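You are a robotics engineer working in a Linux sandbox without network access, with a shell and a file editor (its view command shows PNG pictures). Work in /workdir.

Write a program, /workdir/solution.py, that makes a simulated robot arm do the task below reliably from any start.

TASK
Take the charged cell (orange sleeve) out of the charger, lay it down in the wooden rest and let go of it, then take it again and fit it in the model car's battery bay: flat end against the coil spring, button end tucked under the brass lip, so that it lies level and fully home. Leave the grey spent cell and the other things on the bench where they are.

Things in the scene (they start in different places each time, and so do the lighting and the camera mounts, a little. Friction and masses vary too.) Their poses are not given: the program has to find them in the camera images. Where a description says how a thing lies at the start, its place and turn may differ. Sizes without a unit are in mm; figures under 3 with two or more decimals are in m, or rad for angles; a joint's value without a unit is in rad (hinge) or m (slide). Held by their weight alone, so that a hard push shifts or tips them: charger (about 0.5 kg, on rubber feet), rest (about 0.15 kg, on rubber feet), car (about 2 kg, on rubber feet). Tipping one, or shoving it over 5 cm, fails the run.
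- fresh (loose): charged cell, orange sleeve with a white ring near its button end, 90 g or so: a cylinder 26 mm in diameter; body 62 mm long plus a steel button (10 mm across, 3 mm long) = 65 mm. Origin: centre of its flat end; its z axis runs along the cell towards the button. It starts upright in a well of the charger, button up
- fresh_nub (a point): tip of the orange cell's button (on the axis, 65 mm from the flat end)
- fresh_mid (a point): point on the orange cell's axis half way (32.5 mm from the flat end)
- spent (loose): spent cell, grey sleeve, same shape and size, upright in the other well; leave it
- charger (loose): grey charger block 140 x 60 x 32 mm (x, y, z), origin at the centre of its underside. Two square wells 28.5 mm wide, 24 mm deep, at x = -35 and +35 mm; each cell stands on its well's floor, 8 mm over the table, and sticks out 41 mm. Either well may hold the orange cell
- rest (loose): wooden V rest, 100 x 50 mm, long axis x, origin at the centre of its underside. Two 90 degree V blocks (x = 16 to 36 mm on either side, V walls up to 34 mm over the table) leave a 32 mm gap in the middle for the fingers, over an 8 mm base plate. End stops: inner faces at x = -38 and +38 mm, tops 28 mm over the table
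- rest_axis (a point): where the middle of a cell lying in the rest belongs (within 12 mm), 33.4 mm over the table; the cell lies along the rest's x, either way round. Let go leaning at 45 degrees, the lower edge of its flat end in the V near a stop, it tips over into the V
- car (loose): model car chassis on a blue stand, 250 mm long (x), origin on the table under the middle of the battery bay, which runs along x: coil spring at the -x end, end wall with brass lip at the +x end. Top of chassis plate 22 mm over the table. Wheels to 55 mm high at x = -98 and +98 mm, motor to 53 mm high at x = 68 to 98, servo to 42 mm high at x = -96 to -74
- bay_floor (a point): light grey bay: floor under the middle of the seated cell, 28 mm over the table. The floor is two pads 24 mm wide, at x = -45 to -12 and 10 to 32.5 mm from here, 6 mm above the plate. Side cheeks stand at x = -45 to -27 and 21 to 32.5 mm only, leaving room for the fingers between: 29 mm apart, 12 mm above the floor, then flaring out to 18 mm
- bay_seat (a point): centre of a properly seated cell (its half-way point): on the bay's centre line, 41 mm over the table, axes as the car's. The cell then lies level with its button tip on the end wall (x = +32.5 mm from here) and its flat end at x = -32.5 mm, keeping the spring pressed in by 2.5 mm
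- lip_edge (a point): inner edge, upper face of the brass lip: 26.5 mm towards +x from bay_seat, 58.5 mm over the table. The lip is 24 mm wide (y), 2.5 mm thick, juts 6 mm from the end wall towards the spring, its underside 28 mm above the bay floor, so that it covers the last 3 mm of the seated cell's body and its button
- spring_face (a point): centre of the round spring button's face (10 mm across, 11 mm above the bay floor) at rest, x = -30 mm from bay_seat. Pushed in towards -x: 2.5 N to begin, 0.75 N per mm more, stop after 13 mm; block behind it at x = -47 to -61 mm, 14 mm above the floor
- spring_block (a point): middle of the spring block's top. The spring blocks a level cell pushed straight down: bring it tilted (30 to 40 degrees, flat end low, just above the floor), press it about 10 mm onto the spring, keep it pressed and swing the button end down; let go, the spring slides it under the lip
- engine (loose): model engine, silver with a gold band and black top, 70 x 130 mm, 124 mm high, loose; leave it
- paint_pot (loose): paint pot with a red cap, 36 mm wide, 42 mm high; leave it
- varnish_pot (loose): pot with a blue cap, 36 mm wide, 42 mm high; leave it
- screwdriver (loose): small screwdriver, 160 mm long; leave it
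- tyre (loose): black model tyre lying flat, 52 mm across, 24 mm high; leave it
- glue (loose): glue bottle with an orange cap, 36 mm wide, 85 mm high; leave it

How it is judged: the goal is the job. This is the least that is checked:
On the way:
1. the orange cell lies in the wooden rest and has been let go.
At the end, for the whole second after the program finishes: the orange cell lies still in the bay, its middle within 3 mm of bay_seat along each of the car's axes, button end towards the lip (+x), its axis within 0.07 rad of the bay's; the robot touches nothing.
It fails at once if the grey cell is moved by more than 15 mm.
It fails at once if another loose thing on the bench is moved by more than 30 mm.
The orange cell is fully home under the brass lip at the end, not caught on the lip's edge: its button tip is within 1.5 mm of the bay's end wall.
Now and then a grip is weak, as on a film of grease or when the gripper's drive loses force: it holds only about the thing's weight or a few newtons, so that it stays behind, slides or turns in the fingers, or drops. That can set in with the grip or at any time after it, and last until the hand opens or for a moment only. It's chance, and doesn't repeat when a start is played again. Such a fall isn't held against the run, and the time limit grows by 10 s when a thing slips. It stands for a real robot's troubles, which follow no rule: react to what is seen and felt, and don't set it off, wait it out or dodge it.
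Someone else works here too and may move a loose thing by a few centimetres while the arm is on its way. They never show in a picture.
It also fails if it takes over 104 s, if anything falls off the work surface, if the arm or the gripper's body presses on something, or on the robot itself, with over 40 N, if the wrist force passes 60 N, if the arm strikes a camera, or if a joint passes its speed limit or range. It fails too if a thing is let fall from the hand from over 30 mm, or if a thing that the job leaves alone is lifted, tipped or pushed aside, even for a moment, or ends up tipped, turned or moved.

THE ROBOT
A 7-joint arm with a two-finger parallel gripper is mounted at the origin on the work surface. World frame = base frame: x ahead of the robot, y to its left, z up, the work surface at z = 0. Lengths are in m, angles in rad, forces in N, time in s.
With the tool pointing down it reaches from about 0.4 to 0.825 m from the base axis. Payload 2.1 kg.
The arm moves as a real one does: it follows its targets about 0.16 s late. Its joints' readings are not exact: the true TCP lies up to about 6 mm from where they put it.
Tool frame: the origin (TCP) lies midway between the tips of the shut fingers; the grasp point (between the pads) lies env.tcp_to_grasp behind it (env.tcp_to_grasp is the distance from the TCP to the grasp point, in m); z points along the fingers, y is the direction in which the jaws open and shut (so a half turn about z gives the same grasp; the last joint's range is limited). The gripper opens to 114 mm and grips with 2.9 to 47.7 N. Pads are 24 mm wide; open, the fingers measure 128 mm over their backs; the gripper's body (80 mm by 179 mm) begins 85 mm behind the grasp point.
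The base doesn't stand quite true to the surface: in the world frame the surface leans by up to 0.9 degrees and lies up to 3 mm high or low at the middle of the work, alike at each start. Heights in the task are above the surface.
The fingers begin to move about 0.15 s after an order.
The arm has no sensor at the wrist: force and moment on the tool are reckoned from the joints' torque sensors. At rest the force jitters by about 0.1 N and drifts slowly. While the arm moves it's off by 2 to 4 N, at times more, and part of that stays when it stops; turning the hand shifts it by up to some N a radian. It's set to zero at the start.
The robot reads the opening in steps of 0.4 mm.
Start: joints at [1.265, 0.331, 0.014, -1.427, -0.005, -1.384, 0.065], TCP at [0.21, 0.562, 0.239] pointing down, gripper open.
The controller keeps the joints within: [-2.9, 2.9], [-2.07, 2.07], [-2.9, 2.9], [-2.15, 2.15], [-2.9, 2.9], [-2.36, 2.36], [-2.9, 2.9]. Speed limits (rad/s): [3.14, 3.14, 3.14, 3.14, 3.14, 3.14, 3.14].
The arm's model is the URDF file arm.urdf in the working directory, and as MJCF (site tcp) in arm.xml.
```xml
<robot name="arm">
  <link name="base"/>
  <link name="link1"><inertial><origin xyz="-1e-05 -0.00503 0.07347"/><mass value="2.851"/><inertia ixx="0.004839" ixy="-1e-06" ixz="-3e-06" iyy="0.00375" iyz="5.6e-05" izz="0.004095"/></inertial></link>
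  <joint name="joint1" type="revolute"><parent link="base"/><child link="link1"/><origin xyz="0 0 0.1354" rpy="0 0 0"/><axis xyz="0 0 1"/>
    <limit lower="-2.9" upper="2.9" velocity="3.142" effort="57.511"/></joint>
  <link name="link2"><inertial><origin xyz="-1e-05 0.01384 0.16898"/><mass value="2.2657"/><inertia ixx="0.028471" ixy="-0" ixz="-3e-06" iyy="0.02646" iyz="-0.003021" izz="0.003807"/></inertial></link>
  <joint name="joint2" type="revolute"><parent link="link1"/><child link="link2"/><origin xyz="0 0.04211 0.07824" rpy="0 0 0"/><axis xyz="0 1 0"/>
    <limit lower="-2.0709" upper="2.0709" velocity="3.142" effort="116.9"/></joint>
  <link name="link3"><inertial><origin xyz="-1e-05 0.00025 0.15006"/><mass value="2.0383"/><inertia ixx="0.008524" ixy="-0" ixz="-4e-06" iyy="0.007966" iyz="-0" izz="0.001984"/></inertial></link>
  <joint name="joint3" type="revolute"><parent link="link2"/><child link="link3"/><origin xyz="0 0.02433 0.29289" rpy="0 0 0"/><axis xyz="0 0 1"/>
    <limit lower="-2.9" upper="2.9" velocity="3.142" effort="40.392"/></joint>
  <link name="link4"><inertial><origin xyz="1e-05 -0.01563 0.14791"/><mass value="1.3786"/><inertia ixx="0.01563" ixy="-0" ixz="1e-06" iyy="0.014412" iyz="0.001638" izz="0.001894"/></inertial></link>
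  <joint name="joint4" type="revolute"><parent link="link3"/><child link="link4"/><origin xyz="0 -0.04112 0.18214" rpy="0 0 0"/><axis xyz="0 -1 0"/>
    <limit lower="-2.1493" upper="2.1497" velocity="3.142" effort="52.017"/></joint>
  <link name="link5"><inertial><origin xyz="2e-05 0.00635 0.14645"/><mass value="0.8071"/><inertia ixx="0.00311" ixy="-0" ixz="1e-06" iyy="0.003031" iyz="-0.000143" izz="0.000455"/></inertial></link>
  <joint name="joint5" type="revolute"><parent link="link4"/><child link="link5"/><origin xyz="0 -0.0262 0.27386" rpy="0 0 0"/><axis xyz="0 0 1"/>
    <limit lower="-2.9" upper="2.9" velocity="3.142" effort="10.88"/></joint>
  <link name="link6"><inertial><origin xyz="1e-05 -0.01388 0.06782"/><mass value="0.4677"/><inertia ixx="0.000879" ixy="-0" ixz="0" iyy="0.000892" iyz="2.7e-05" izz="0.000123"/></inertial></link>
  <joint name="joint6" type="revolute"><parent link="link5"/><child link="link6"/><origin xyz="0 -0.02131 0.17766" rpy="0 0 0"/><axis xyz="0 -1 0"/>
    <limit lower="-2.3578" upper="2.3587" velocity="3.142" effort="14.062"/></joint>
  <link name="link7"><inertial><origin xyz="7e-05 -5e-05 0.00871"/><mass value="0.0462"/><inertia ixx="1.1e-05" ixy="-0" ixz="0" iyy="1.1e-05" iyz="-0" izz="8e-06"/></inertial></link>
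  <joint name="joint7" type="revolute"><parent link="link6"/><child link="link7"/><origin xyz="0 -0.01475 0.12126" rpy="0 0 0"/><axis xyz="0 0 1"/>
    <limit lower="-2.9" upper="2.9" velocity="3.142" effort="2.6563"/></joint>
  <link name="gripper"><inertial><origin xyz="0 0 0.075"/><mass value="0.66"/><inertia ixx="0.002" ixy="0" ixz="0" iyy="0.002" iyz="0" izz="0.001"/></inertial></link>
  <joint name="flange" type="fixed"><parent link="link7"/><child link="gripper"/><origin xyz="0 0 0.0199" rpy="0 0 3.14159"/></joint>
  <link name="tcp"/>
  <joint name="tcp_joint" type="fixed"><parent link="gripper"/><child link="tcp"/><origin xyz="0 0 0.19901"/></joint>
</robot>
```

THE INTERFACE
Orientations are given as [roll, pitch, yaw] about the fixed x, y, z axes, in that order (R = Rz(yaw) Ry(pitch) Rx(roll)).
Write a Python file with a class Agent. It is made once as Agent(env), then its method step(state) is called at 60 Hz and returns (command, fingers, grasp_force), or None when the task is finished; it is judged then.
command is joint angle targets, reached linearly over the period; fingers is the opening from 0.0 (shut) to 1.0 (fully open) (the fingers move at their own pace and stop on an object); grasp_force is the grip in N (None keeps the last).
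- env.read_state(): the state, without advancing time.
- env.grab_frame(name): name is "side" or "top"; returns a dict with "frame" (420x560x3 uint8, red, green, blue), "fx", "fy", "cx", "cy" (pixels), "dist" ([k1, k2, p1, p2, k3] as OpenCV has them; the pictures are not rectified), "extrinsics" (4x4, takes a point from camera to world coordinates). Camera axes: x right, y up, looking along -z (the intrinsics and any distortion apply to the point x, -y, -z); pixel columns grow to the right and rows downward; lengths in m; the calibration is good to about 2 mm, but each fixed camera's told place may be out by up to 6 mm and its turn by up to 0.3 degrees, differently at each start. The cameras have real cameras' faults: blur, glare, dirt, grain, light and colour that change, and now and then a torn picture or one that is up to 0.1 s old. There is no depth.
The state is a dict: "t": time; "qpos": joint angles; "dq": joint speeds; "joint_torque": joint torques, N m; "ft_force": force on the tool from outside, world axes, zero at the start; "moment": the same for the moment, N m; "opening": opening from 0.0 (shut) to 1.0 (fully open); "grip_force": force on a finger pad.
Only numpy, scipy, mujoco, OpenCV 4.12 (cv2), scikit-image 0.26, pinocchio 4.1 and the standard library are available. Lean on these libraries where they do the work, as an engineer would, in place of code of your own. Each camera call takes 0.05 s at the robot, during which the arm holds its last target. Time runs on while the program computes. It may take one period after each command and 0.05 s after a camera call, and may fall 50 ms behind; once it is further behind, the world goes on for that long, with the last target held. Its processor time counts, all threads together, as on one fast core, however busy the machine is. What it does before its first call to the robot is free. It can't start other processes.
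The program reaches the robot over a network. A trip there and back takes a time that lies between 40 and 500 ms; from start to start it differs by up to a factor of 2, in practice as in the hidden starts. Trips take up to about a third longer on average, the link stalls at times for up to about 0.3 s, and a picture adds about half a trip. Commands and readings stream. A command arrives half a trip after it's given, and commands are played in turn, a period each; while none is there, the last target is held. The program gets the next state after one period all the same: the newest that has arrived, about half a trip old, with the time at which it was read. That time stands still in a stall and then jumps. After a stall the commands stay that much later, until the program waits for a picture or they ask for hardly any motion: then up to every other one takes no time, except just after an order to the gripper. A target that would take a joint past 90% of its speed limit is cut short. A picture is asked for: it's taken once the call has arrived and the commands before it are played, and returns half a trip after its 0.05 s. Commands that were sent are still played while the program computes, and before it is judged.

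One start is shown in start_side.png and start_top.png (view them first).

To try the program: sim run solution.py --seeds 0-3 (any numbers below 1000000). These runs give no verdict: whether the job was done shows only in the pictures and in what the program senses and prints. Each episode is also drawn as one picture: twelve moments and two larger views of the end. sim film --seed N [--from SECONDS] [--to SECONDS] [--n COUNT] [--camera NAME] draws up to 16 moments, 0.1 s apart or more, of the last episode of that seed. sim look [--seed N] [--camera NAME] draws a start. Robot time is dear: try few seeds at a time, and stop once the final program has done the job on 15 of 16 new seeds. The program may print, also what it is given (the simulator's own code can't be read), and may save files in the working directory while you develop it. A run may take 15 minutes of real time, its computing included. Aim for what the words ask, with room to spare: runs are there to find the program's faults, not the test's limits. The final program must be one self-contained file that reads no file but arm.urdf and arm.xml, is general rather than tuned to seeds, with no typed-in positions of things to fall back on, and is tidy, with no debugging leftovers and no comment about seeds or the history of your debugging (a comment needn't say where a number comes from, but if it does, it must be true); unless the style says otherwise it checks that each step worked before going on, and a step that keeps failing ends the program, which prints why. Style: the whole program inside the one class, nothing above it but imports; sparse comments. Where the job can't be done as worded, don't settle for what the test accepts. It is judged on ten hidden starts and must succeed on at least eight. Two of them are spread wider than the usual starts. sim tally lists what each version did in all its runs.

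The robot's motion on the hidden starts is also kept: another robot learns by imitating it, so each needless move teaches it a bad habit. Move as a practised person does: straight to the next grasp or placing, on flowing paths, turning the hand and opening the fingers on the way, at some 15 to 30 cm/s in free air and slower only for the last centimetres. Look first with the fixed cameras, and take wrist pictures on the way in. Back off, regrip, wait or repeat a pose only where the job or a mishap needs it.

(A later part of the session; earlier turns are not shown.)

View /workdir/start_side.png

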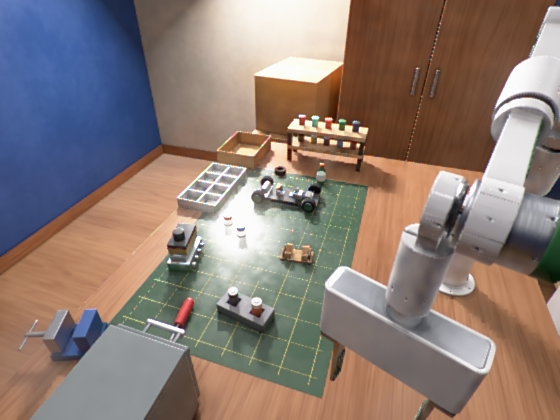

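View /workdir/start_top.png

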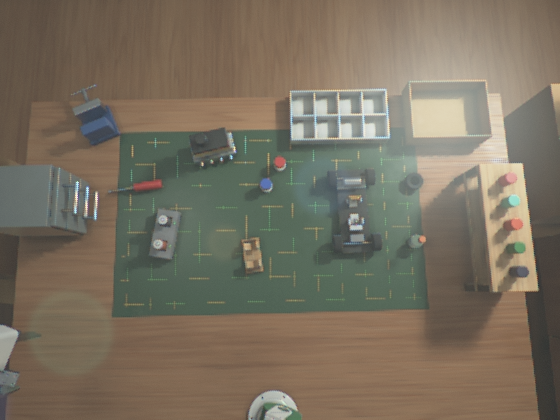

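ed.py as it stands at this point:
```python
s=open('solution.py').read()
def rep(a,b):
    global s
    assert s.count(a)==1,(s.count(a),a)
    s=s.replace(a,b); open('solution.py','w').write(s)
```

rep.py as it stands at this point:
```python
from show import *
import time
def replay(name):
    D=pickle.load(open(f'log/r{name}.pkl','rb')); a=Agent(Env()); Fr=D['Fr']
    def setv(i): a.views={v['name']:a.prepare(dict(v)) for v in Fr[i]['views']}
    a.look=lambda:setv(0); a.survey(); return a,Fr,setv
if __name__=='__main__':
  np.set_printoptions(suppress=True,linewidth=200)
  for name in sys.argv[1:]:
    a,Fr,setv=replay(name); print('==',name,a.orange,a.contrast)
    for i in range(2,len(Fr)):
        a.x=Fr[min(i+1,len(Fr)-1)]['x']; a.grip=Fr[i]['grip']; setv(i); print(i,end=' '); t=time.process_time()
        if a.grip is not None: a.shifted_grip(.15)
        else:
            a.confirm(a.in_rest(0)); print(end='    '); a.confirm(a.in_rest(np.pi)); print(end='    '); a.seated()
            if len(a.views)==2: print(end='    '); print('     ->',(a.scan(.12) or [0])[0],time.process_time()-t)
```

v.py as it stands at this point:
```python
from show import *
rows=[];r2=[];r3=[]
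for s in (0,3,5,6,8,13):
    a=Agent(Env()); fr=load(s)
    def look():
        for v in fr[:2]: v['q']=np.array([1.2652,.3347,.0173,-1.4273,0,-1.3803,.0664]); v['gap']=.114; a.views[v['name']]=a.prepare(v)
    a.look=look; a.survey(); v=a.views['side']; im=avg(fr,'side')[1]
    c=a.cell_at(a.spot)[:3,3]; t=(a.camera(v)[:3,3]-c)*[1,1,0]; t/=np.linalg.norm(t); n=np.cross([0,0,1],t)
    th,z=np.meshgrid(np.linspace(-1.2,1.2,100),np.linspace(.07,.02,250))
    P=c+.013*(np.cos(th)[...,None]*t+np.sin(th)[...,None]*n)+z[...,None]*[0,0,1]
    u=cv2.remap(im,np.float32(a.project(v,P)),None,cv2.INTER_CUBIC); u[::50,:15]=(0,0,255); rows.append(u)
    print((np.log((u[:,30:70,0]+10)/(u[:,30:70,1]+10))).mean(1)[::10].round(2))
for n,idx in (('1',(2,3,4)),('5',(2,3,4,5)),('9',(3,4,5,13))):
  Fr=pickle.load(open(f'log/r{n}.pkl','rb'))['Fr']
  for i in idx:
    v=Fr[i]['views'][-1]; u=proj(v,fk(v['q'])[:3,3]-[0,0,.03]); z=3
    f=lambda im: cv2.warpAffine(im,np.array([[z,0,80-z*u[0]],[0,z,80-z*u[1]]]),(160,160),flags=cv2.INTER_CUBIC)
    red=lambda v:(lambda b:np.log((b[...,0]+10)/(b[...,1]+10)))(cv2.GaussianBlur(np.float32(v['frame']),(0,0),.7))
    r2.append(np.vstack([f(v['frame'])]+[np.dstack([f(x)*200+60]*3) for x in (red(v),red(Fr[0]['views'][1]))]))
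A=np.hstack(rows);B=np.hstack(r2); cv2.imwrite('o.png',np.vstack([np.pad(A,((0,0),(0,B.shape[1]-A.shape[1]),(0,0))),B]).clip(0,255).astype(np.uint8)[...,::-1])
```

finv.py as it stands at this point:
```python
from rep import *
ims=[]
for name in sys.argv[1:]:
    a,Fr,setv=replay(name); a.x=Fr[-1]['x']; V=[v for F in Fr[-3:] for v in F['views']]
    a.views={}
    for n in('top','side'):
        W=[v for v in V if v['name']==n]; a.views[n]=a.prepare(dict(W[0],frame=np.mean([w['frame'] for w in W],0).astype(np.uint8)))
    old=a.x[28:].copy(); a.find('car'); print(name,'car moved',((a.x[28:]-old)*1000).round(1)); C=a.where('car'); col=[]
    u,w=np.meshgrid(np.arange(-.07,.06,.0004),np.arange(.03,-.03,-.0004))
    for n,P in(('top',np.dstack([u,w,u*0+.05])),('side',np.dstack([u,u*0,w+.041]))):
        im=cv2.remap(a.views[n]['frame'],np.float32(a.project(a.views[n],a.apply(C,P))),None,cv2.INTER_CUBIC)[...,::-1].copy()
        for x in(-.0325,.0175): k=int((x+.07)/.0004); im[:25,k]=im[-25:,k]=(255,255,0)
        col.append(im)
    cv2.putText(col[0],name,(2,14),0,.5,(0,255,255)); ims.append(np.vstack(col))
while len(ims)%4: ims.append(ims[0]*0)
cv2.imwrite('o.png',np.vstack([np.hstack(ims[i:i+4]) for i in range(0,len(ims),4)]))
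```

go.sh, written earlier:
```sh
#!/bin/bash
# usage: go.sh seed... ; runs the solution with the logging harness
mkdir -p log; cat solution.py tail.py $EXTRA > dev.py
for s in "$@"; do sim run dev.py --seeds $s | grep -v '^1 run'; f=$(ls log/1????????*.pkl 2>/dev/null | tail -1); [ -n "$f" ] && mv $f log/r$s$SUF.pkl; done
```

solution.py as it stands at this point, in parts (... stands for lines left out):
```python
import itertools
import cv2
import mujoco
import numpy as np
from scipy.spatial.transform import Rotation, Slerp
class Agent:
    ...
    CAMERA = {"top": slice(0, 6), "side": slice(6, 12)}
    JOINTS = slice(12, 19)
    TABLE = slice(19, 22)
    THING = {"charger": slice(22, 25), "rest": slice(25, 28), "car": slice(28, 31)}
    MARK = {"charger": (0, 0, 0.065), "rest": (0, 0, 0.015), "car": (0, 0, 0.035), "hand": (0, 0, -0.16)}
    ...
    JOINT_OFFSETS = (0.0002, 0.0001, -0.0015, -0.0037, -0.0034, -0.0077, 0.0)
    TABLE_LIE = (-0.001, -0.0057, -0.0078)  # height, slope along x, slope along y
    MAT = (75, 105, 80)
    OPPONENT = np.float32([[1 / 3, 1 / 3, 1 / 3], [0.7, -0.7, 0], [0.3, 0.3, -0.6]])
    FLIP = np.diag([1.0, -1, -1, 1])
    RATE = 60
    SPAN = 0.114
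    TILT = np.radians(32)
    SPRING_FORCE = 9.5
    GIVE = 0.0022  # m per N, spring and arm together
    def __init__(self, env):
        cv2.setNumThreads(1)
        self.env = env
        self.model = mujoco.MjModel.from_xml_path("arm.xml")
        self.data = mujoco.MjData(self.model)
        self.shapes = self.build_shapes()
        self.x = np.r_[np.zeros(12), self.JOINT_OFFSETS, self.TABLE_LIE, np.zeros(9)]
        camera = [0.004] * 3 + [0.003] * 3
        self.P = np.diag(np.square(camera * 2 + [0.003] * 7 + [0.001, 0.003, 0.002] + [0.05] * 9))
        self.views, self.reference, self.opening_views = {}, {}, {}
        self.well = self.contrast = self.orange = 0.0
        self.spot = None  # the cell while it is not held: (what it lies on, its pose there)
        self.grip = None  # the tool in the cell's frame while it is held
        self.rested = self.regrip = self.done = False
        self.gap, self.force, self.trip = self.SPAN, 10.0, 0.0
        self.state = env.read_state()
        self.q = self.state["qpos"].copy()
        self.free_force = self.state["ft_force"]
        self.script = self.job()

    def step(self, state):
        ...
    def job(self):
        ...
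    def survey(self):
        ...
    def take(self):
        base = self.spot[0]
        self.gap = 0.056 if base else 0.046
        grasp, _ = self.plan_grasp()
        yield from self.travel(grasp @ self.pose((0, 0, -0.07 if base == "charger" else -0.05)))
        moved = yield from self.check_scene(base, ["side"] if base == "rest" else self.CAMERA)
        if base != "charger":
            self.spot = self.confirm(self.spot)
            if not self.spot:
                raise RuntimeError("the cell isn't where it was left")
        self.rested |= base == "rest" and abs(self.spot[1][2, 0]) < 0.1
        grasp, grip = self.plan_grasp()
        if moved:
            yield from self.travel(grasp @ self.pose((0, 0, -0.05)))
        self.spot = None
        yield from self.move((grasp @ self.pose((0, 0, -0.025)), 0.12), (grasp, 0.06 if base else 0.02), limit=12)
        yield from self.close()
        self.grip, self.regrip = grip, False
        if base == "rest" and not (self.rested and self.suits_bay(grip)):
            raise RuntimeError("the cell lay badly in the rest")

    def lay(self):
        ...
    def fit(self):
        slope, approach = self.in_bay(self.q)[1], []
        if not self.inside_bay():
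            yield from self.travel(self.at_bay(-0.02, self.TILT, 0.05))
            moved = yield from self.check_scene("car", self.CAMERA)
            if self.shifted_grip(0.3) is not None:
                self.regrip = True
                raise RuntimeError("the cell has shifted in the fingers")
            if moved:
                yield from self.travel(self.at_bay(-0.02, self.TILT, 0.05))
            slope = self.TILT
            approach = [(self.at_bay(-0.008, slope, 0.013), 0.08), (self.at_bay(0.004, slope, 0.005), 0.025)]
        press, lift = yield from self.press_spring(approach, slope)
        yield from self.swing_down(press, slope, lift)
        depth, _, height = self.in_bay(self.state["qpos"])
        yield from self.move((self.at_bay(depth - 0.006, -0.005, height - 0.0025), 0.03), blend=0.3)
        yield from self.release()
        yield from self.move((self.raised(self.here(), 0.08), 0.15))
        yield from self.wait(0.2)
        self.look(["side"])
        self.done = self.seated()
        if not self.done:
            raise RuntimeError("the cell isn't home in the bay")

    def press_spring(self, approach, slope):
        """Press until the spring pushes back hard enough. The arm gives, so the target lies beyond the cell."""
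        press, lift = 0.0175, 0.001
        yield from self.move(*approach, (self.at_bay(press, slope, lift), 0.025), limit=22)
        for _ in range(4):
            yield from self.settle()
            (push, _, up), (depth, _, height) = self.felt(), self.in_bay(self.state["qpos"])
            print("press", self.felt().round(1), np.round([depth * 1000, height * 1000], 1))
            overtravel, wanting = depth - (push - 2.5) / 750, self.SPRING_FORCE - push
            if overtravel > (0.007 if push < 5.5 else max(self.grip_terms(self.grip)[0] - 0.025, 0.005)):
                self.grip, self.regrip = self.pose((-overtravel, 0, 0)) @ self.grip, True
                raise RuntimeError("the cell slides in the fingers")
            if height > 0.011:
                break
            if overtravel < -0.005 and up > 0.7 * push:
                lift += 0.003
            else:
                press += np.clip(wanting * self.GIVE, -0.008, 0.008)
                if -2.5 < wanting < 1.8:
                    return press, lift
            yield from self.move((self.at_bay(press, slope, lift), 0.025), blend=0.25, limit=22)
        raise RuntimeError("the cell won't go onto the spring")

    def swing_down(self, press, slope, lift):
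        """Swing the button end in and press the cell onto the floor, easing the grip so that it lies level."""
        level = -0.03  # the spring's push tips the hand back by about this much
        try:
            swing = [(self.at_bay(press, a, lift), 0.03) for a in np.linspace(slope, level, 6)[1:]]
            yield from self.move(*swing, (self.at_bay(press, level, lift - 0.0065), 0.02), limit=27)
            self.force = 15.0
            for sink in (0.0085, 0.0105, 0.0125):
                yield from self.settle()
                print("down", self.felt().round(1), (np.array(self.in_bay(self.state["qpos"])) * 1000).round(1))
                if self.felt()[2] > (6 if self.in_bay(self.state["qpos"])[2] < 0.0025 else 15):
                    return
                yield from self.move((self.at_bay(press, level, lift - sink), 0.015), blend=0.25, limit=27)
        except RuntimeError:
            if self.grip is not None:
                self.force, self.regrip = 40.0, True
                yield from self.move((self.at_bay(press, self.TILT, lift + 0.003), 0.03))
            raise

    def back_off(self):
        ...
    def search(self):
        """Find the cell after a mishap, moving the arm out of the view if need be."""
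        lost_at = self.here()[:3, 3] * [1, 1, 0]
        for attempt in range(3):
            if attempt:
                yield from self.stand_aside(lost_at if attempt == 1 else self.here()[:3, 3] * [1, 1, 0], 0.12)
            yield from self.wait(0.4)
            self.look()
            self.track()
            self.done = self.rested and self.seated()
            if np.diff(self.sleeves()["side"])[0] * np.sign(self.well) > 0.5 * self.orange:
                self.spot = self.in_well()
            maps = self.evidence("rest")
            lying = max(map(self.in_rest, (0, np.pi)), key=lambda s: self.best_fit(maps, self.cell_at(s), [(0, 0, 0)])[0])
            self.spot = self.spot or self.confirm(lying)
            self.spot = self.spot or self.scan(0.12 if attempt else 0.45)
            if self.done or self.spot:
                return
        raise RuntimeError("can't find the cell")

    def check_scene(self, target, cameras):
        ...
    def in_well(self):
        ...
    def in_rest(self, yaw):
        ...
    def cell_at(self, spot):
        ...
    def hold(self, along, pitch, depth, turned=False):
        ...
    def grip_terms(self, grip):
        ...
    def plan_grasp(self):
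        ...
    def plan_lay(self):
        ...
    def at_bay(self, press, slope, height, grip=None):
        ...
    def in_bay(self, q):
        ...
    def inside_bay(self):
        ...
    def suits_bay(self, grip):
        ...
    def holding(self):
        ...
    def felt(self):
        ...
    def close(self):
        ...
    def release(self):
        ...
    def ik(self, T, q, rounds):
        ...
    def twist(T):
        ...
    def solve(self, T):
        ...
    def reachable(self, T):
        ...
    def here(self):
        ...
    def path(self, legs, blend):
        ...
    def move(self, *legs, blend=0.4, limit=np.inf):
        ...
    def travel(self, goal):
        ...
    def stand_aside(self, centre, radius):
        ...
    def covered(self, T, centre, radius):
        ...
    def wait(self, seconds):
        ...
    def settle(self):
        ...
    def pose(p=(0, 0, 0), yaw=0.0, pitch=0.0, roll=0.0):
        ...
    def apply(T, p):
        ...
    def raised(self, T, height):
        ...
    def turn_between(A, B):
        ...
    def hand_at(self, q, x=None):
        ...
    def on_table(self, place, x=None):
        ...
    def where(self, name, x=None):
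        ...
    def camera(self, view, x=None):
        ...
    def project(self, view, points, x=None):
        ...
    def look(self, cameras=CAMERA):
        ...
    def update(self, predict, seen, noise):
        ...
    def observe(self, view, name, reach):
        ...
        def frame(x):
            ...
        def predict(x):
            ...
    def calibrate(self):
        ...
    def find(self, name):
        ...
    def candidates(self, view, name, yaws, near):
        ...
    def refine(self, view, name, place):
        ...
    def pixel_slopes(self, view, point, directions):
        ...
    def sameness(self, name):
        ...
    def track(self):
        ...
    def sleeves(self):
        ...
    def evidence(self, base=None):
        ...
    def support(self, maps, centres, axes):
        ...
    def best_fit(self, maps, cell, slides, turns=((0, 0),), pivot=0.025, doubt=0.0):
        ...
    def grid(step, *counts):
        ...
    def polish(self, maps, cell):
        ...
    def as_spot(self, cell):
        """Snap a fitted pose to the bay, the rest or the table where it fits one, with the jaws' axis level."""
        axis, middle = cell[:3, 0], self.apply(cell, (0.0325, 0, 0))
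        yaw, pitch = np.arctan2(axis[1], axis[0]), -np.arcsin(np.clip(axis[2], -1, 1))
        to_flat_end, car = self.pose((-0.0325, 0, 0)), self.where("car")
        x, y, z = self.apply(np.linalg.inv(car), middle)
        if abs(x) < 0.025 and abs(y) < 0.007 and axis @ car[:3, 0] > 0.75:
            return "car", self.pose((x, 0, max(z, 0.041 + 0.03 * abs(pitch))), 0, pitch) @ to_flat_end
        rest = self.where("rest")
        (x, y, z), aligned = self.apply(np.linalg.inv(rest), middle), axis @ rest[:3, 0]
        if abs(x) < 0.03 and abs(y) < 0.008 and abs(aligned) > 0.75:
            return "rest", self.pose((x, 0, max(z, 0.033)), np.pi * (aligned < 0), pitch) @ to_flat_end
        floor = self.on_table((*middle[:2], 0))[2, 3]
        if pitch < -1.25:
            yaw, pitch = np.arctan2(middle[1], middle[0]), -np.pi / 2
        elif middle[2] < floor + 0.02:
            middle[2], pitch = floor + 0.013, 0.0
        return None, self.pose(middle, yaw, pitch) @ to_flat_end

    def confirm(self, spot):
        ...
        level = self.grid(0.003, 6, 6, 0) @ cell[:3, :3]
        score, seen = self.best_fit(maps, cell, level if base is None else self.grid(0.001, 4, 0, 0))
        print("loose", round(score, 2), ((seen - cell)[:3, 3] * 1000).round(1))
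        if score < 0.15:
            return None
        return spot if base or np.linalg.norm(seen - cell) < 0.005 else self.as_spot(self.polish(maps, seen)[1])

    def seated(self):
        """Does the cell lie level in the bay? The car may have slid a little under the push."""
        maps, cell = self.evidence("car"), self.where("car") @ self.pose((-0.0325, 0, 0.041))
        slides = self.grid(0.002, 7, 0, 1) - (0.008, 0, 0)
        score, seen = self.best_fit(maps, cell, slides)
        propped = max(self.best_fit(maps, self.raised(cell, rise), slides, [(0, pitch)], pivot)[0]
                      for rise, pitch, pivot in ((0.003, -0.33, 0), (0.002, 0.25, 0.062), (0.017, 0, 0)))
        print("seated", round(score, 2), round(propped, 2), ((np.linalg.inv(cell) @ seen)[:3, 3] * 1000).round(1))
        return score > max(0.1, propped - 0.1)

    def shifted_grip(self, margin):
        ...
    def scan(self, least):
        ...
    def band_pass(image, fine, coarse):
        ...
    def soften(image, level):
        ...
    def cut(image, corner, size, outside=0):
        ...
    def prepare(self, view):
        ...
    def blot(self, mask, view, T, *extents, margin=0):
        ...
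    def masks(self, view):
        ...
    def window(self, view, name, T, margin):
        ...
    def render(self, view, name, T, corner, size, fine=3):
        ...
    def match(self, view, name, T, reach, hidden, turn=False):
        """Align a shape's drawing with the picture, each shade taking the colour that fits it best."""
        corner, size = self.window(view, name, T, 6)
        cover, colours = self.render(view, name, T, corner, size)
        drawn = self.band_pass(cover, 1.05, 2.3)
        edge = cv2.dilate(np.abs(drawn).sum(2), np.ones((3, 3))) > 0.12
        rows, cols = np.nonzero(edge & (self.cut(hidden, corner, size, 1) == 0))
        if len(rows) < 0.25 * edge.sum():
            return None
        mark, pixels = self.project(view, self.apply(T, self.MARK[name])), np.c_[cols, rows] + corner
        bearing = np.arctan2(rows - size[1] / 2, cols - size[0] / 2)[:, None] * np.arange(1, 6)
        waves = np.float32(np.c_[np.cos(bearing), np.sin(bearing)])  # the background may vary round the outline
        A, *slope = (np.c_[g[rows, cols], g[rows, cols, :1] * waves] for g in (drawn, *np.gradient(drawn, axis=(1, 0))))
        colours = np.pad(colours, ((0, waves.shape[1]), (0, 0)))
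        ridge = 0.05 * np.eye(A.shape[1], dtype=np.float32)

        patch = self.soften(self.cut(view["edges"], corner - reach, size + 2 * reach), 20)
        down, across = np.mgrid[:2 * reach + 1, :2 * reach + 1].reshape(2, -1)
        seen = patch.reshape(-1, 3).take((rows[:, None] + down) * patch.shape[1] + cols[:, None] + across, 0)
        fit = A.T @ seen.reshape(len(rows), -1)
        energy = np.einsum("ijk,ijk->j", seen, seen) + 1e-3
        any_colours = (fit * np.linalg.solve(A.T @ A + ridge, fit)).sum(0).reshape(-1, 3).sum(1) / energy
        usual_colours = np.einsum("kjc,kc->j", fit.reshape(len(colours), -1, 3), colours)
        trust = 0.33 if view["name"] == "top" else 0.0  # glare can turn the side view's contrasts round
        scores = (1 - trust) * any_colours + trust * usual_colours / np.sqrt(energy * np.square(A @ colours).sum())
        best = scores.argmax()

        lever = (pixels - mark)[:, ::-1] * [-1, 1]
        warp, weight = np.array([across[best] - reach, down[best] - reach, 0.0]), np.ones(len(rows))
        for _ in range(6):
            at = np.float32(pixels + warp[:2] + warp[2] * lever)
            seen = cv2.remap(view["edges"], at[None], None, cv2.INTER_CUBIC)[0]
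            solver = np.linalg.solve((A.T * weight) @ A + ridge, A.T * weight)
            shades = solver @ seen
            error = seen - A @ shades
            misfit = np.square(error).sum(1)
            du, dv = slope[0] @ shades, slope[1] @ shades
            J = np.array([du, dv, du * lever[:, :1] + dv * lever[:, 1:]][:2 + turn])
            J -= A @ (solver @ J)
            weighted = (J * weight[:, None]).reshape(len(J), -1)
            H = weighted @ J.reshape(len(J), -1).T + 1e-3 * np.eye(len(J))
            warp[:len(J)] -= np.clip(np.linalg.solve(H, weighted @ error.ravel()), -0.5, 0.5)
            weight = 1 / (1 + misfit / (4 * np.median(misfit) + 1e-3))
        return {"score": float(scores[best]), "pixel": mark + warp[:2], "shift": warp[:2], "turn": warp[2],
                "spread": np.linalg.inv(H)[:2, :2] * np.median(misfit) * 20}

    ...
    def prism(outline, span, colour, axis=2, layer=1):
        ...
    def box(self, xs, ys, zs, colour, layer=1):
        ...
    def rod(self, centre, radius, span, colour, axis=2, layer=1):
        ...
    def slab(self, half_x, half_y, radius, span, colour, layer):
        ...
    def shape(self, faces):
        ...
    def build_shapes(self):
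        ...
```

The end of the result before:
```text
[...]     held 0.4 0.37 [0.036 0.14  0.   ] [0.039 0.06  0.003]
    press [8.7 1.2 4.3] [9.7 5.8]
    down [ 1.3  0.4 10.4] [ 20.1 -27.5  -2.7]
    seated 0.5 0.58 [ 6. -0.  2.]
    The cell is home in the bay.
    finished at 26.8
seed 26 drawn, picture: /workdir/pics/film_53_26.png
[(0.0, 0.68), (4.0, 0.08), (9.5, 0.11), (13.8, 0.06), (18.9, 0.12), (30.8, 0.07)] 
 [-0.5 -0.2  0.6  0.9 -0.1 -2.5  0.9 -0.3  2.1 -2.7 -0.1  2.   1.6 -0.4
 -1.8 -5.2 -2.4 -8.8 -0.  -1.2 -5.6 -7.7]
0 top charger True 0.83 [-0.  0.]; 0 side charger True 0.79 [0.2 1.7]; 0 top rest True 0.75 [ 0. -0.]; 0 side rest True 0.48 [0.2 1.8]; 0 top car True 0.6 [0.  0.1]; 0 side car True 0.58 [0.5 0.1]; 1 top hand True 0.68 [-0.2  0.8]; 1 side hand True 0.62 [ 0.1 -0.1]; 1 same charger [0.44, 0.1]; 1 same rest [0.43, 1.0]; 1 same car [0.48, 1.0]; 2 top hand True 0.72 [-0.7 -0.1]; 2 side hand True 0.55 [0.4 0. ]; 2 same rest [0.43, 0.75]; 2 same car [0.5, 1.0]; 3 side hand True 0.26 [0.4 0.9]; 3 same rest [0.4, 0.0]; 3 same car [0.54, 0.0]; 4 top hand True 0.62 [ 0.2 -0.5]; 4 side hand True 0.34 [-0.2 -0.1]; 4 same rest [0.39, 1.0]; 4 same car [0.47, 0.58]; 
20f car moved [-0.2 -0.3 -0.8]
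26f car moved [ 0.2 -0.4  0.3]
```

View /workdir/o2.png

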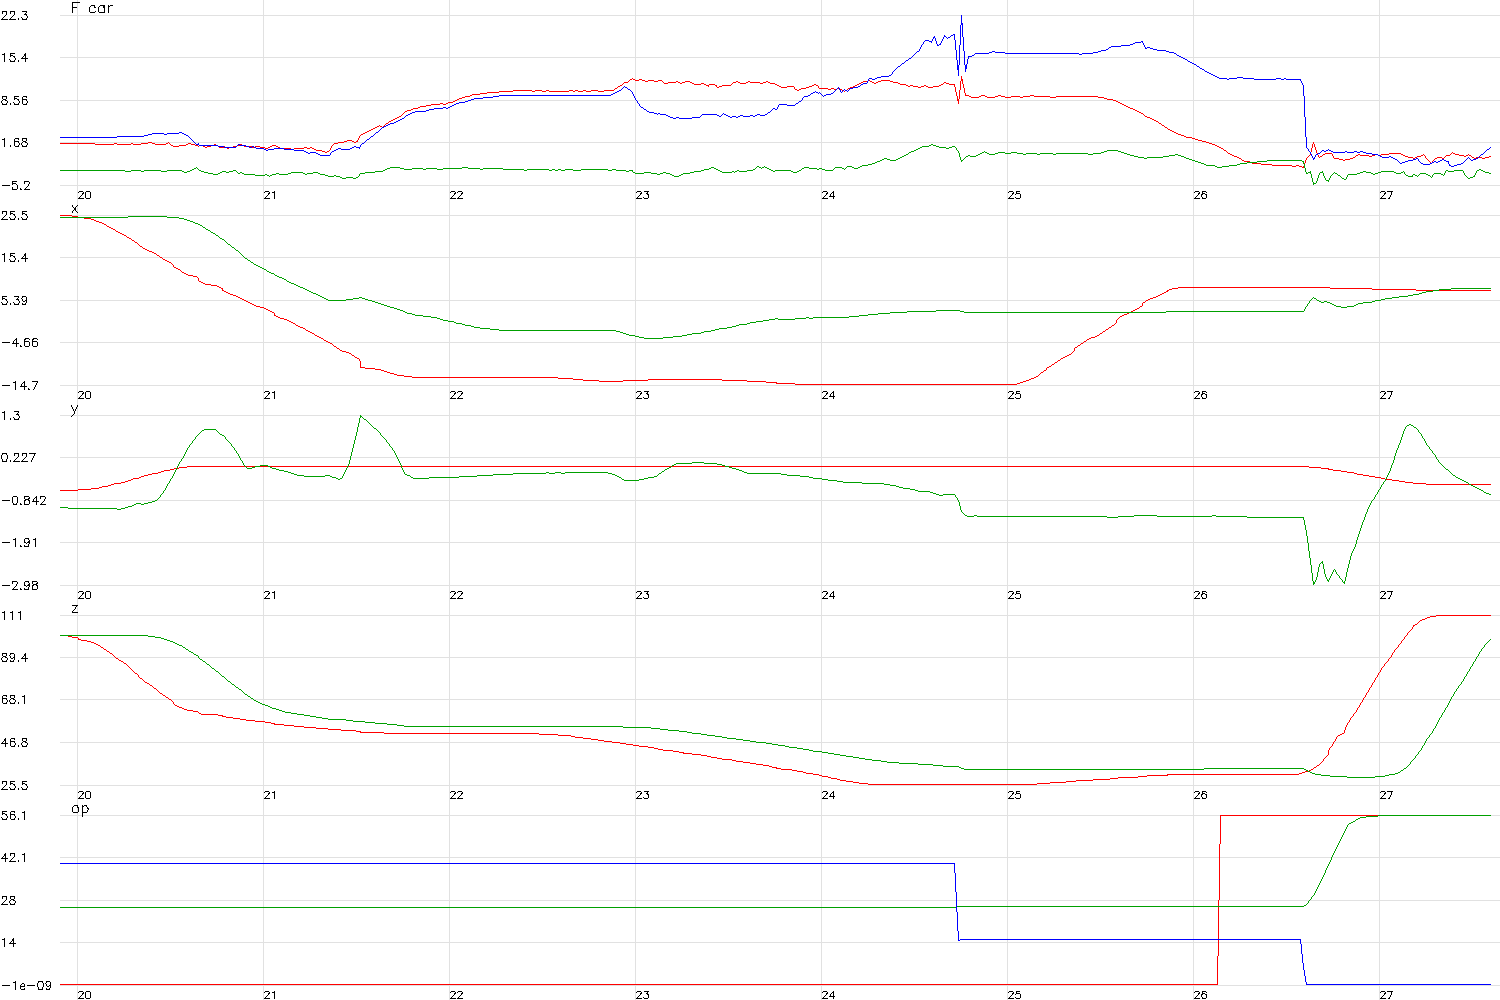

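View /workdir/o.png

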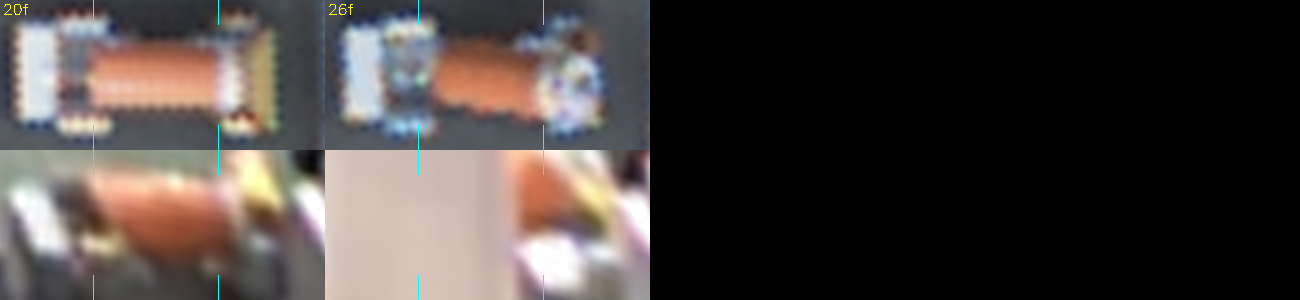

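```bash
cd /workdir; export OMP_NUM_THREADS=1 OPENBLAS_NUM_THREADS=1; python - <<'E'
from ed import *
rep("press, lift = 0.0175, 0.001","press, lift = 0.018, 0.002")
rep("lift - 0.0065","lift - 0.0075"); rep("(0.0085, 0.0105, 0.0125)","(0.0095, 0.0115, 0.0135)")
rep("height > 0.011","height > 0.012")
rep("                    return press, lift\n","                    return press + np.clip(0.008 - depth, 0, 0.003), lift\n")
rep('''        depth, _, height = self.in_bay(self.state["qpos"])
        yield from self.move((self.at_bay(depth - 0.006''','''        depth, _, height = self.in_bay(self.state["qpos"])
        felt_right = self.felt()[0] > 5 and abs(height) < 0.004
        yield from self.move((self.at_bay(depth - 0.006''')
rep("self.done = self.seated()","self.done = self.seated(-0.05 if felt_right else 0.15)")
rep("self.rested and self.seated()","self.rested and self.seated(0.15)")
rep("def seated(self):","def seated(self, margin):")
rep('"""Does the cell lie level in the bay? The car may have slid a little under the push."""','"""Does a level cell fit the pictures better than a propped one? The car may have slid under the push."""')
rep("propped - 0.1)","propped + margin)")
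rep("((0.003, -0.33, 0),","((0.003, -0.33, 0), (0, -0.55, 0),")
rep('''        self.spot = None
        yield from self.move((grasp''','''        # a propped cell's slope is only roughly known, so it goes by way of the rest
        propped = abs(self.spot[1][2, 0]) > (0.25 if base == "car" else 0.02)
        self.spot = None
        yield from self.move((grasp''')
rep("self.grip, self.regrip = grip, False","self.grip, self.regrip = grip, propped")
E
sed -i 's/a.seated()/a.seated(0)/' rep.py
cat > v.py <<'E'
from rep import *
for n,ii in [(n,[-4,-3]) for n in '8 23 26 27 28 29 25f 21f 5f 23f 26f'.split()]:
    a,Fr,setv=replay(n)
    for i in ii: a.x=Fr[i]['x']; setv(i); print(n,len(a.views),end=' '); a.seated(0)
E
python v.py | cut -c1-24 | paste - -;  SUF=f EXTRA="f.py fin.py" ./go.sh 26 28| grep -v "printed";python finv.py 26f 28f
```

View /workdir/o.png

```text
8 1 seated 0.53 0.35 [-0	8 2 seated 1.39 1.18 [ 2
23 1 seated 0.65 0.47 [ 	23 2 seated 0.93 0.9 [ 0
26 1 seated 0.55 0.24 [ 	26 2 seated 0.97 0.87 [0
27 1 seated 0.33 0.29 [ 	27 2 seated 1.05 0.99 [ 
28 1 seated 0.46 0.4 [-4	28 2 seated 0.95 0.9 [-2
29 1 seated 0.92 0.87 [2	29 2 seated 1.02 0.96 [0
25f 1 seated 0.86 0.8 [0	25f 2 seated 0.85 0.87 [
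21f 1 seated 0.74 0.64 [	21f 2 seated 1.6 1.38 [ 
5f 1 seated 0.44 0.21 [-	5f 2 seated 0.75 0.75 [-
23f 1 seated 0.64 0.49 [	23f 2 seated 0.94 0.91 [
26f 1 seated 0.5 0.58 [ 	26f 2 seated 0.57 0.7 [ 
seed 26: ran (62.64 s, 1.27 s of it while the program computed)
  peaks (forces smoothed over 0.04 s; joint_speed as a share of its limit): {'wrist_N': 15.43, 'joint_speed': 0.37}
    held 0.61 0.61 [ 4.500e-02  1.212e+00 -1.000e-03] [0.049 1.212 0.007]
    in rest 0.46 0.54 [ 2. -0.  0.]
    held 0.28 0.27 [0.035 0.14  0.   ] [0.039 0.14  0.004]
    press [9.6 0.8 3.2] [9.4 7. ]
    down [ 1.7  1.  11. ] [ 18.  -26.5  -2.7]
    seated 0.53 0.57 [ 6. -0.  2.]
    27.0 s: the cell isn't home in the bay
    seated 0.53 0.57 [ 6. -0.  2.]
    in rest -1.09 -0.92 [-0.  0. -0.]
    scan [0 0 0] [0.   0.87] [ 0.51  -0.209  0.046] [ 0.65 -0.29  0.71]
    seated 1.16 1.16 [ 6. -0.  2.]
    in rest -1.4 -1.09 [-0.  0. -0.]
    scan [1.58 0.82 0.7 ] [0.43 0.26] [ 0.513 -0.234  0.033] [ 0.74 -0.23  0.63]
    loose 1.32 [-3.1  0.6 -2.5]
    held 0.15 0.26 [0.034 0.14  0.   ] [ 0.039  0.59  -0.007]
    in rest 0.44 0.48 [-1.  0.  0.]
    held 0.4 0.39 [0.037 0.14  0.   ] [0.042 0.14  0.003]
    press [9.1 0.9 3. ] [9.  7.1]
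    down [8.2 0.1 8.9] [ 8.9 -1.7 -0.9]
    seated 0.58 0.27 [ 0.  0. -2.]
    The cell is home in the bay.
    finished at 56.7
seed 26 drawn, picture: /workdir/pics/film_54_26.png
seed 28: ran (66.12 s, 1.18 s of it while the program computed)
  peaks (forces smoothed over 0.04 s; joint_speed as a share of its limit): {'wrist_N': 18.54, 'joint_speed': 0.35}
    held 0.63 0.61 [ 4.500e-02  1.213e+00 -1.000e-03] [ 0.046  1.213 -0.005]
    in rest 0.69 0.7 [-1.  0.  0.]
    held 0.44 0.43 [0.037 0.14  0.   ] [0.037 0.03  0.   ]
    press [7.5 1.1 5.1] [10.1  6.9]
    press [9.2 0.7 5.2] [12.7  8. ]
    down [ 2.9 -0.6 10.6] [ 21.4 -21.1  -1.4]
    seated 0.27 0.65 [-0.  0.  2.]
    29.0 s: the cell isn't home in the bay
    seated 0.27 0.65 [-0.  0.  2.]
    in rest -1.83 -1.45 [-3.  0.  0.]
    scan [0 0 0] [0.   0.78] [ 0.54  -0.322  0.001] [ 0.71 -0.24  0.67]
    seated 1.03 1.29 [2. 0. 2.]
    in rest -0.52 -0.4 [-0. -0.  0.]
    scan [1.39 0.97 0.  ] [-0.02  0.42] [ 0.518 -0.259  0.043] [ 0.83 -0.25  0.5 ]
    loose 0.76 [ 3.4 -0.8  2. ]
    held 0.16 0.15 [0.034 0.14  0.   ] [0.035 0.29  0.   ]
    in rest 0.66 0.67 [2. 0. 0.]
    held 0.32 0.33 [0.034 0.14  0.   ] [ 0.034 -0.09   0.   ]
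    press [7.8 0.9 2.5] [11.9  5.8]
    down [ 9.4  0.9 10.8] [13.4 -4.1 -0.4]
    seated 0.48 0.41 [-2.  0.  2.]
    The cell is home in the bay.
    finished at 59.9
seed 28 drawn, picture: /workdir/pics/film_55_28.png
26f car moved [ 0.5 -0.5  0.6]
28f car moved [ 0.6 -0.3  0.4]
```

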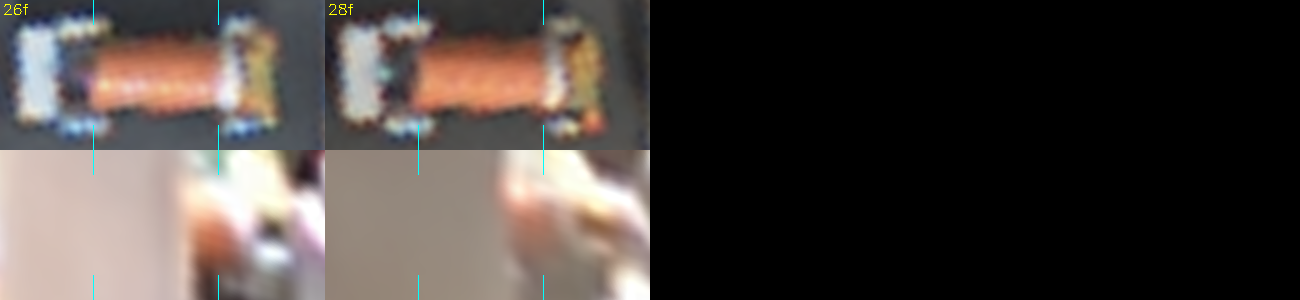

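```bash
cd /workdir; python - <<'E'
from ed import *
import re
rep('''            return "car", self.pose((x, 0, max(z, 0.041 + 0.03 * abs(pitch))), 0, pitch) @ to_flat_end
''','''            z, pitch = (0.041, 0.0) if -0.35 < pitch < 0.15 and z < 0.05 else (max(z, 0.041 + 0.03 * abs(pitch)), pitch)
            return "car", self.pose((x, 0, z), 0, pitch) @ to_flat_end
''')
rep('> (0.25 if base == "car" else 0.02)','> 0.02')
rep("0.0  # glare","0.0  # glare")
import ed
open('dbg.py','w').write(ed.s)
t=re.sub(r' *print\("(press|down|held|in rest|loose|seated|scan)".*\n','',ed.s)
t=t.replace("        score, seen = self.best_fit(maps, cell, slides)\n","        score, _ = self.best_fit(maps, cell, slides)\n")
open('solution.py','w').write(t)
E
grep -n "print" solution.py; awk 'length>125' solution.py; sed -n 1,330p solution.py
```

```text
76:                print("The cell is home in the bay.")
79:                print(f"{self.state['t']:.1f} s: {why}")
80:        print("Giving up: too many steps have failed.")
        yield from self.travel(min(poses, key=lambda T: 3 * self.covered(T, centre, radius) + np.linalg.norm((T - here)[:3, 3])))
            points = centres[:, None] + 0.012 * toward / np.linalg.norm(toward) + np.outer(np.linspace(0.036, 0.05, 5), [0, 0, 1])
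        along, across = (g.ravel()[:, None] for g in np.meshgrid(np.arange(-0.0215, 0.037, 0.0072), np.linspace(-0.8, 0.8, 5)))
import itertools

import cv2
import mujoco
import numpy as np
from scipy.spatial.transform import Rotation, Slerp


class Agent:
    """Moves the orange cell from the charger to the rest, and from there into the car's bay.

    Things, and the gripper's own body, are found by aligning drawings of them with the pictures. One Kalman
    filter holds their places together with the errors of the cameras and the joints. The cell's frame has its
    origin at the flat end, x towards the button and y along the jaws.
    """

    CAMERA = {"top": slice(0, 6), "side": slice(6, 12)}
    JOINTS = slice(12, 19)
    TABLE = slice(19, 22)
    THING = {"charger": slice(22, 25), "rest": slice(25, 28), "car": slice(28, 31)}
    MARK = {"charger": (0, 0, 0.065), "rest": (0, 0, 0.015), "car": (0, 0, 0.035), "hand": (0, 0, -0.16)}
    # Starting values for the filter, from a calibration on pictures of the hand and the bench
    JOINT_OFFSETS = (0.0002, 0.0001, -0.0015, -0.0037, -0.0034, -0.0077, 0.0)
    TABLE_LIE = (-0.001, -0.0057, -0.0078)  # height, slope along x, slope along y
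    MAT = (75, 105, 80)
    OPPONENT = np.float32([[1 / 3, 1 / 3, 1 / 3], [0.7, -0.7, 0], [0.3, 0.3, -0.6]])
    FLIP = np.diag([1.0, -1, -1, 1])
    RATE = 60
    SPAN = 0.114
    TILT = np.radians(32)
    SPRING_FORCE = 9.5
    GIVE = 0.0022  # m per N, spring and arm together

    def __init__(self, env):
        cv2.setNumThreads(1)
        self.env = env
        self.model = mujoco.MjModel.from_xml_path("arm.xml")
        self.data = mujoco.MjData(self.model)
        self.shapes = self.build_shapes()
        self.x = np.r_[np.zeros(12), self.JOINT_OFFSETS, self.TABLE_LIE, np.zeros(9)]
        camera = [0.004] * 3 + [0.003] * 3
        self.P = np.diag(np.square(camera * 2 + [0.003] * 7 + [0.001, 0.003, 0.002] + [0.05] * 9))
        self.views, self.reference, self.opening_views = {}, {}, {}
        self.well = self.contrast = self.orange = 0.0
        self.spot = None  # the cell while it is not held: (what it lies on, its pose there)
        self.grip = None  # the tool in the cell's frame while it is held
        self.rested = self.regrip = self.done = False
        self.gap, self.force, self.trip = self.SPAN, 10.0, 0.0
        self.state = env.read_state()
        self.q = self.state["qpos"].copy()
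        self.free_force = self.state["ft_force"]
        self.script = self.job()

    def step(self, state):
        self.state = state
        if next(self.script, True):
            return None
        return self.q, self.gap / self.SPAN, self.force

    # ---- the job

    def job(self):
        for mishaps in range(7):
            try:
                if mishaps:
                    yield from self.back_off()
                if not self.opening_views:
                    self.survey()
                while not self.done:
                    if self.grip is None:
                        yield from self.take() if self.spot else self.search()
                    elif self.rested and not self.regrip and self.suits_bay(self.grip):
                        yield from self.fit()
                    else:
                        yield from self.lay()
                print("The cell is home in the bay.")
                return
            except RuntimeError as why:
                print(f"{self.state['t']:.1f} s: {why}")
        print("Giving up: too many steps have failed.")

    def survey(self):
        self.look()
        for name in self.THING:
            self.find(name)
        sleeves = self.sleeves()
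        self.contrast = np.diff(sleeves["side"] + sleeves["top"])[0]
        if abs(self.contrast) < 0.08:
            raise RuntimeError("can't tell the orange cell from the grey one")
        self.well, self.orange = 0.035 * np.sign(self.contrast), np.clip(sleeves["side"].max(), 0.4, 0.7)
        self.spot, self.opening_views = self.in_well(), self.views

    def take(self):
        base = self.spot[0]
        self.gap = 0.056 if base else 0.046
        grasp, _ = self.plan_grasp()
        yield from self.travel(grasp @ self.pose((0, 0, -0.07 if base == "charger" else -0.05)))
        moved = yield from self.check_scene(base, ["side"] if base == "rest" else self.CAMERA)
        if base != "charger":
            self.spot = self.confirm(self.spot)
            if not self.spot:
                raise RuntimeError("the cell isn't where it was left")
        self.rested |= base == "rest" and abs(self.spot[1][2, 0]) < 0.1
        grasp, grip = self.plan_grasp()
        if moved:
            yield from self.travel(grasp @ self.pose((0, 0, -0.05)))
        # a propped cell's slope is only roughly known, so it goes by way of the rest
        propped = abs(self.spot[1][2, 0]) > 0.02
        self.spot = None
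        yield from self.move((grasp @ self.pose((0, 0, -0.025)), 0.12), (grasp, 0.06 if base else 0.02), limit=12)
        yield from self.close()
        self.grip, self.regrip = grip, propped
        if base == "rest" and not (self.rested and self.suits_bay(grip)):
            raise RuntimeError("the cell lay badly in the rest")

    def lay(self):
        over = self.raised(self.plan_lay()[0][0], 0.075)
        back = (self.here() - over)[:3, 3] * [1, 1, 0]
        stops = [self.pose(back * min(d / (np.linalg.norm(back) + 1e-6), 1)) @ over for d in (0, 0.03, 0.06, 0.09)]
        centre = self.where("rest")[:3, 3]
        yield from self.travel(next((T for T in stops if self.covered(T, centre, 0.06) < 0.1), stops[-1]))
        yield from self.check_scene("rest", self.CAMERA)
        shifted = self.shifted_grip(0.15)
        self.grip = self.grip if shifted is None else shifted
        poses, lying = self.plan_lay()
        try:
            yield from self.move((self.raised(poses[0], 0.06), 0.18), (self.raised(poses[0], 0.012), 0.1),
                                 (self.raised(poses[0], -0.001), 0.025), limit=14)
        except RuntimeError:
            if self.grip is None or np.linalg.norm((self.here() - poses[0])[:3, 3]) > 0.012:
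                raise  # anything nearer than that is just an early touch-down
        if len(poses) > 1:  # the cell hangs too steeply: let it pivot in a light grip
            self.force = 3.0
            yield from self.move(*[(self.raised(T, -0.001), 0.03) for T in poses[1:]], limit=12)
        yield from self.release()
        self.spot = ("rest", lying)

    def fit(self):
        slope, approach = self.in_bay(self.q)[1], []
        if not self.inside_bay():
            yield from self.travel(self.at_bay(-0.02, self.TILT, 0.05))
            moved = yield from self.check_scene("car", self.CAMERA)
            if self.shifted_grip(0.3) is not None:
                self.regrip = True
                raise RuntimeError("the cell has shifted in the fingers")
            if moved:
                yield from self.travel(self.at_bay(-0.02, self.TILT, 0.05))
            slope = self.TILT
            approach = [(self.at_bay(-0.008, slope, 0.013), 0.08), (self.at_bay(0.004, slope, 0.005), 0.025)]
        press, lift = yield from self.press_spring(approach, slope)
        yield from self.swing_down(press, slope, lift)
        depth, _, height = self.in_bay(self.state["qpos"])
        felt_right = self.felt()[0] > 5 and abs(height) < 0.004
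        yield from self.move((self.at_bay(depth - 0.006, -0.005, height - 0.0025), 0.03), blend=0.3)
        yield from self.release()
        yield from self.move((self.raised(self.here(), 0.08), 0.15))
        yield from self.wait(0.2)
        self.look(["side"])
        self.done = self.seated(-0.05 if felt_right else 0.15)
        if not self.done:
            raise RuntimeError("the cell isn't home in the bay")

    def press_spring(self, approach, slope):
        """Press until the spring pushes back hard enough. The arm gives, so the target lies beyond the cell."""
        press, lift = 0.018, 0.002
        yield from self.move(*approach, (self.at_bay(press, slope, lift), 0.025), limit=22)
        for _ in range(4):
            yield from self.settle()
            (push, _, up), (depth, _, height) = self.felt(), self.in_bay(self.state["qpos"])
            overtravel, wanting = depth - (push - 2.5) / 750, self.SPRING_FORCE - push
            if overtravel > (0.007 if push < 5.5 else max(self.grip_terms(self.grip)[0] - 0.025, 0.005)):
                self.grip, self.regrip = self.pose((-overtravel, 0, 0)) @ self.grip, True
                raise RuntimeError("the cell slides in the fingers")
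            if height > 0.012:
                break
            if overtravel < -0.005 and up > 0.7 * push:
                lift += 0.003
            else:
                press += np.clip(wanting * self.GIVE, -0.008, 0.008)
                if -2.5 < wanting < 1.8:
                    return press + np.clip(0.008 - depth, 0, 0.003), lift
            yield from self.move((self.at_bay(press, slope, lift), 0.025), blend=0.25, limit=22)
        raise RuntimeError("the cell won't go onto the spring")

    def swing_down(self, press, slope, lift):
        """Swing the button end in and press the cell onto the floor, easing the grip so that it lies level."""
        level = -0.03  # the spring's push tips the hand back by about this much
        try:
            swing = [(self.at_bay(press, a, lift), 0.03) for a in np.linspace(slope, level, 6)[1:]]
            yield from self.move(*swing, (self.at_bay(press, level, lift - 0.0075), 0.02), limit=27)
            self.force = 15.0
            for sink in (0.0095, 0.0115, 0.0135):
                yield from self.settle()
                if self.felt()[2] > (6 if self.in_bay(self.state["qpos"])[2] < 0.0025 else 15):
                    return
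                yield from self.move((self.at_bay(press, level, lift - sink), 0.015), blend=0.25, limit=27)
        except RuntimeError:
            if self.grip is not None:
                self.force, self.regrip = 40.0, True
                yield from self.move((self.at_bay(press, self.TILT, lift + 0.003), 0.03))
            raise

    def back_off(self):
        inside = self.grip is not None and self.inside_bay()
        if self.grip is None or not self.holding() or inside and self.in_bay(self.q)[1] < 0.3:
            yield from self.release()
        elif inside:
            yield from self.move((self.at_bay(-0.004, self.in_bay(self.q)[1], 0.012), 0.04))
        here = self.here()
        if here[2, 3] < 0.09:
            yield from self.move((self.raised(here, 0.03), 0.05), (self.raised(here, 0.125 - here[2, 3]), 0.15))

    def search(self):
        """Find the cell after a mishap, moving the arm out of the view if need be."""
        lost_at = self.here()[:3, 3] * [1, 1, 0]
        for attempt in range(3):
            if attempt:
                yield from self.stand_aside(lost_at if attempt == 1 else self.here()[:3, 3] * [1, 1, 0], 0.12)
            yield from self.wait(0.4)
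            self.look()
            self.track()
            self.done = self.rested and self.seated(0.15)
            if np.diff(self.sleeves()["side"])[0] * np.sign(self.well) > 0.5 * self.orange:
                self.spot = self.in_well()
            maps = self.evidence("rest")
            lying = max(map(self.in_rest, (0, np.pi)), key=lambda s: self.best_fit(maps, self.cell_at(s), [(0, 0, 0)])[0])
            self.spot = self.spot or self.confirm(lying)
            self.spot = self.spot or self.scan(0.12 if attempt else 0.45)
            if self.done or self.spot:
                return
        raise RuntimeError("can't find the cell")

    def check_scene(self, target, cameras):
        """Look from the approach pose: calibrate on the hand, and follow whatever has been moved."""
        yield from self.wait(0.3)
        self.look(cameras)
        self.free_force = self.state["ft_force"]
        self.calibrate()
        before = self.where(target)[:3, 3] if target else None
        if target in self.track():
            yield from self.stand_aside(before, 0.13)
            yield from self.wait(0.3)
            self.look()
            self.find(target)
            return True
        return bool(target) and np.linalg.norm(self.where(target)[:3, 3] - before) > 0.01

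    # ---- grasps and placings

    def in_well(self):
        foot = self.apply(self.where("charger"), (self.well, 0, 0))
        outward = np.arctan2(foot[1], foot[0]) - self.x[self.THING["charger"]][2]
        return "charger", self.pose((self.well, 0, 0.008), outward, -np.pi / 2)

    def in_rest(self, yaw):
        return "rest", self.pose(yaw=yaw) @ self.pose((-0.0355, 0, 0.0334))

    def cell_at(self, spot):
        return self.where(spot[0]) @ spot[1] if spot[0] else spot[1]

    def hold(self, along, pitch, depth, turned=False):
        """A grip `along` the cell, leaning by `pitch` towards the button, the fingertips `depth` past the axis."""
        return self.pose((along, 0, 0), 0, pitch) @ self.FLIP @ self.pose((0, 0, depth), np.pi * turned)

    def grip_terms(self, grip):
        pitch = np.arctan2(-grip[0, 2], -grip[2, 2])
        along, _, across = self.apply(grip, (0, 0, -0.009))
        return along, pitch, across

    def plan_grasp(self):
        base, local = self.spot
        cell = self.cell_at(self.spot)
        slope = np.arcsin(np.clip(cell[2, 0], -1, 1))
        if slope > 1:
            options = [(0.047, slope - lean, self.env.tcp_to_grasp) for lean in np.radians([20, 15, 10, 5, 0, -8])]
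        else:
            along = np.clip(0.001 - local[0, 3] / local[0, 0], 0.014, 0.055) if base == "rest" else 0.034
            options = [(along, pitch, 0.009) for pitch in np.radians([8, 12, 16, 20, 24, 28, 32, 0])]
        usable = (grip for turned in (False, True) for grip in (self.hold(*option, turned) for option in options)
                  if self.reachable(cell @ grip))
        first = next(usable, None)
        if first is None:
            raise RuntimeError("the cell is out of reach")
        grip = first if slope > 1 else next(filter(self.suits_bay, itertools.chain([first], usable)), first)
        return cell @ grip, grip

    def plan_lay(self):
        """Tool poses that stand the cell's flat end in the V, as near level as the fingers allow."""
        along, pitch, _ = self.grip_terms(self.grip)
        between_blocks = 0.024 < along < 0.0405 and abs(pitch) < 0.6
        steepest = 0.0 if between_blocks else np.clip(pitch - np.pi / 4, 0.44, 1.5)
        foot = np.clip(-0.001 - along, -0.037, -0.027) if between_blocks else -0.032
        rest = self.where("rest")
        outward = 0 if rest[:2, 0] @ rest[:2, 3] > 0 else np.pi
        for yaw, slope in itertools.product((outward, np.pi - outward), np.arange(steepest, -0.01, -0.11)):
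            poses = []
            for a in [slope] if slope < 0.9 else np.linspace(slope, 0.6, 6):
                cell = self.pose((foot - 0.008 * np.sin(a), 0, 0.015 + 0.013 * np.hypot(1, np.cos(a))), 0, -a)
                pivot = self.pose((along, 0, 0), 0, a - slope) @ self.pose((-along, 0, 0))
                tool = self.pose(yaw=yaw) @ cell @ pivot @ self.grip
                lift = 0.0 if between_blocks else max(0.034 + 0.012 * abs(tool[2, 0]) - tool[2, 3], 0)
                poses.append(rest @ self.raised(tool, lift))
            if self.reachable(poses[0]):
                return poses, self.in_rest(yaw)[1]
        raise RuntimeError("the rest is out of reach")

    def at_bay(self, press, slope, height, grip=None):
        """Tool pose with the flat end `press` past the spring's face and its rim `height` above the floor."""
        cell = self.pose((-0.03 - press, 0, 0.028 + height + 0.013 * np.cos(slope)), 0, -slope)
        return self.where("car") @ cell @ (self.grip if grip is None else grip)

    def in_bay(self, q):
        cell = np.linalg.inv(self.where("car")) @ self.hand_at(q) @ np.linalg.inv(self.grip)
        return -0.03 - cell[0, 3], np.arcsin(np.clip(cell[2, 0], -1, 1)), cell[2, 3] - 0.028 - 0.013 * cell[2, 2]

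    def inside_bay(self):
        cell = np.linalg.inv(self.where("car")) @ self.here() @ np.linalg.inv(self.grip)
        return np.all(np.abs(cell[:3, 3] - (-0.04, 0, 0.04)) < (0.022, 0.008, 0.01)) and cell[0, 0] > 0.7

    def suits_bay(self, grip):
        along, pitch, across = self.grip_terms(grip)
        return (0.026 < along < 0.042 and -0.1 < pitch < 0.6 and abs(across) < 0.006
                and self.reachable(self.at_bay(0.02, self.TILT, 0, grip)) and self.reachable(self.at_bay(0, 0, 0, grip)))

    def holding(self):
        return 0.022 < self.state["opening"] * self.SPAN < 0.03

    def felt(self):
        return (self.state["ft_force"] - self.free_force) @ self.where("car")[:3, :3]
```

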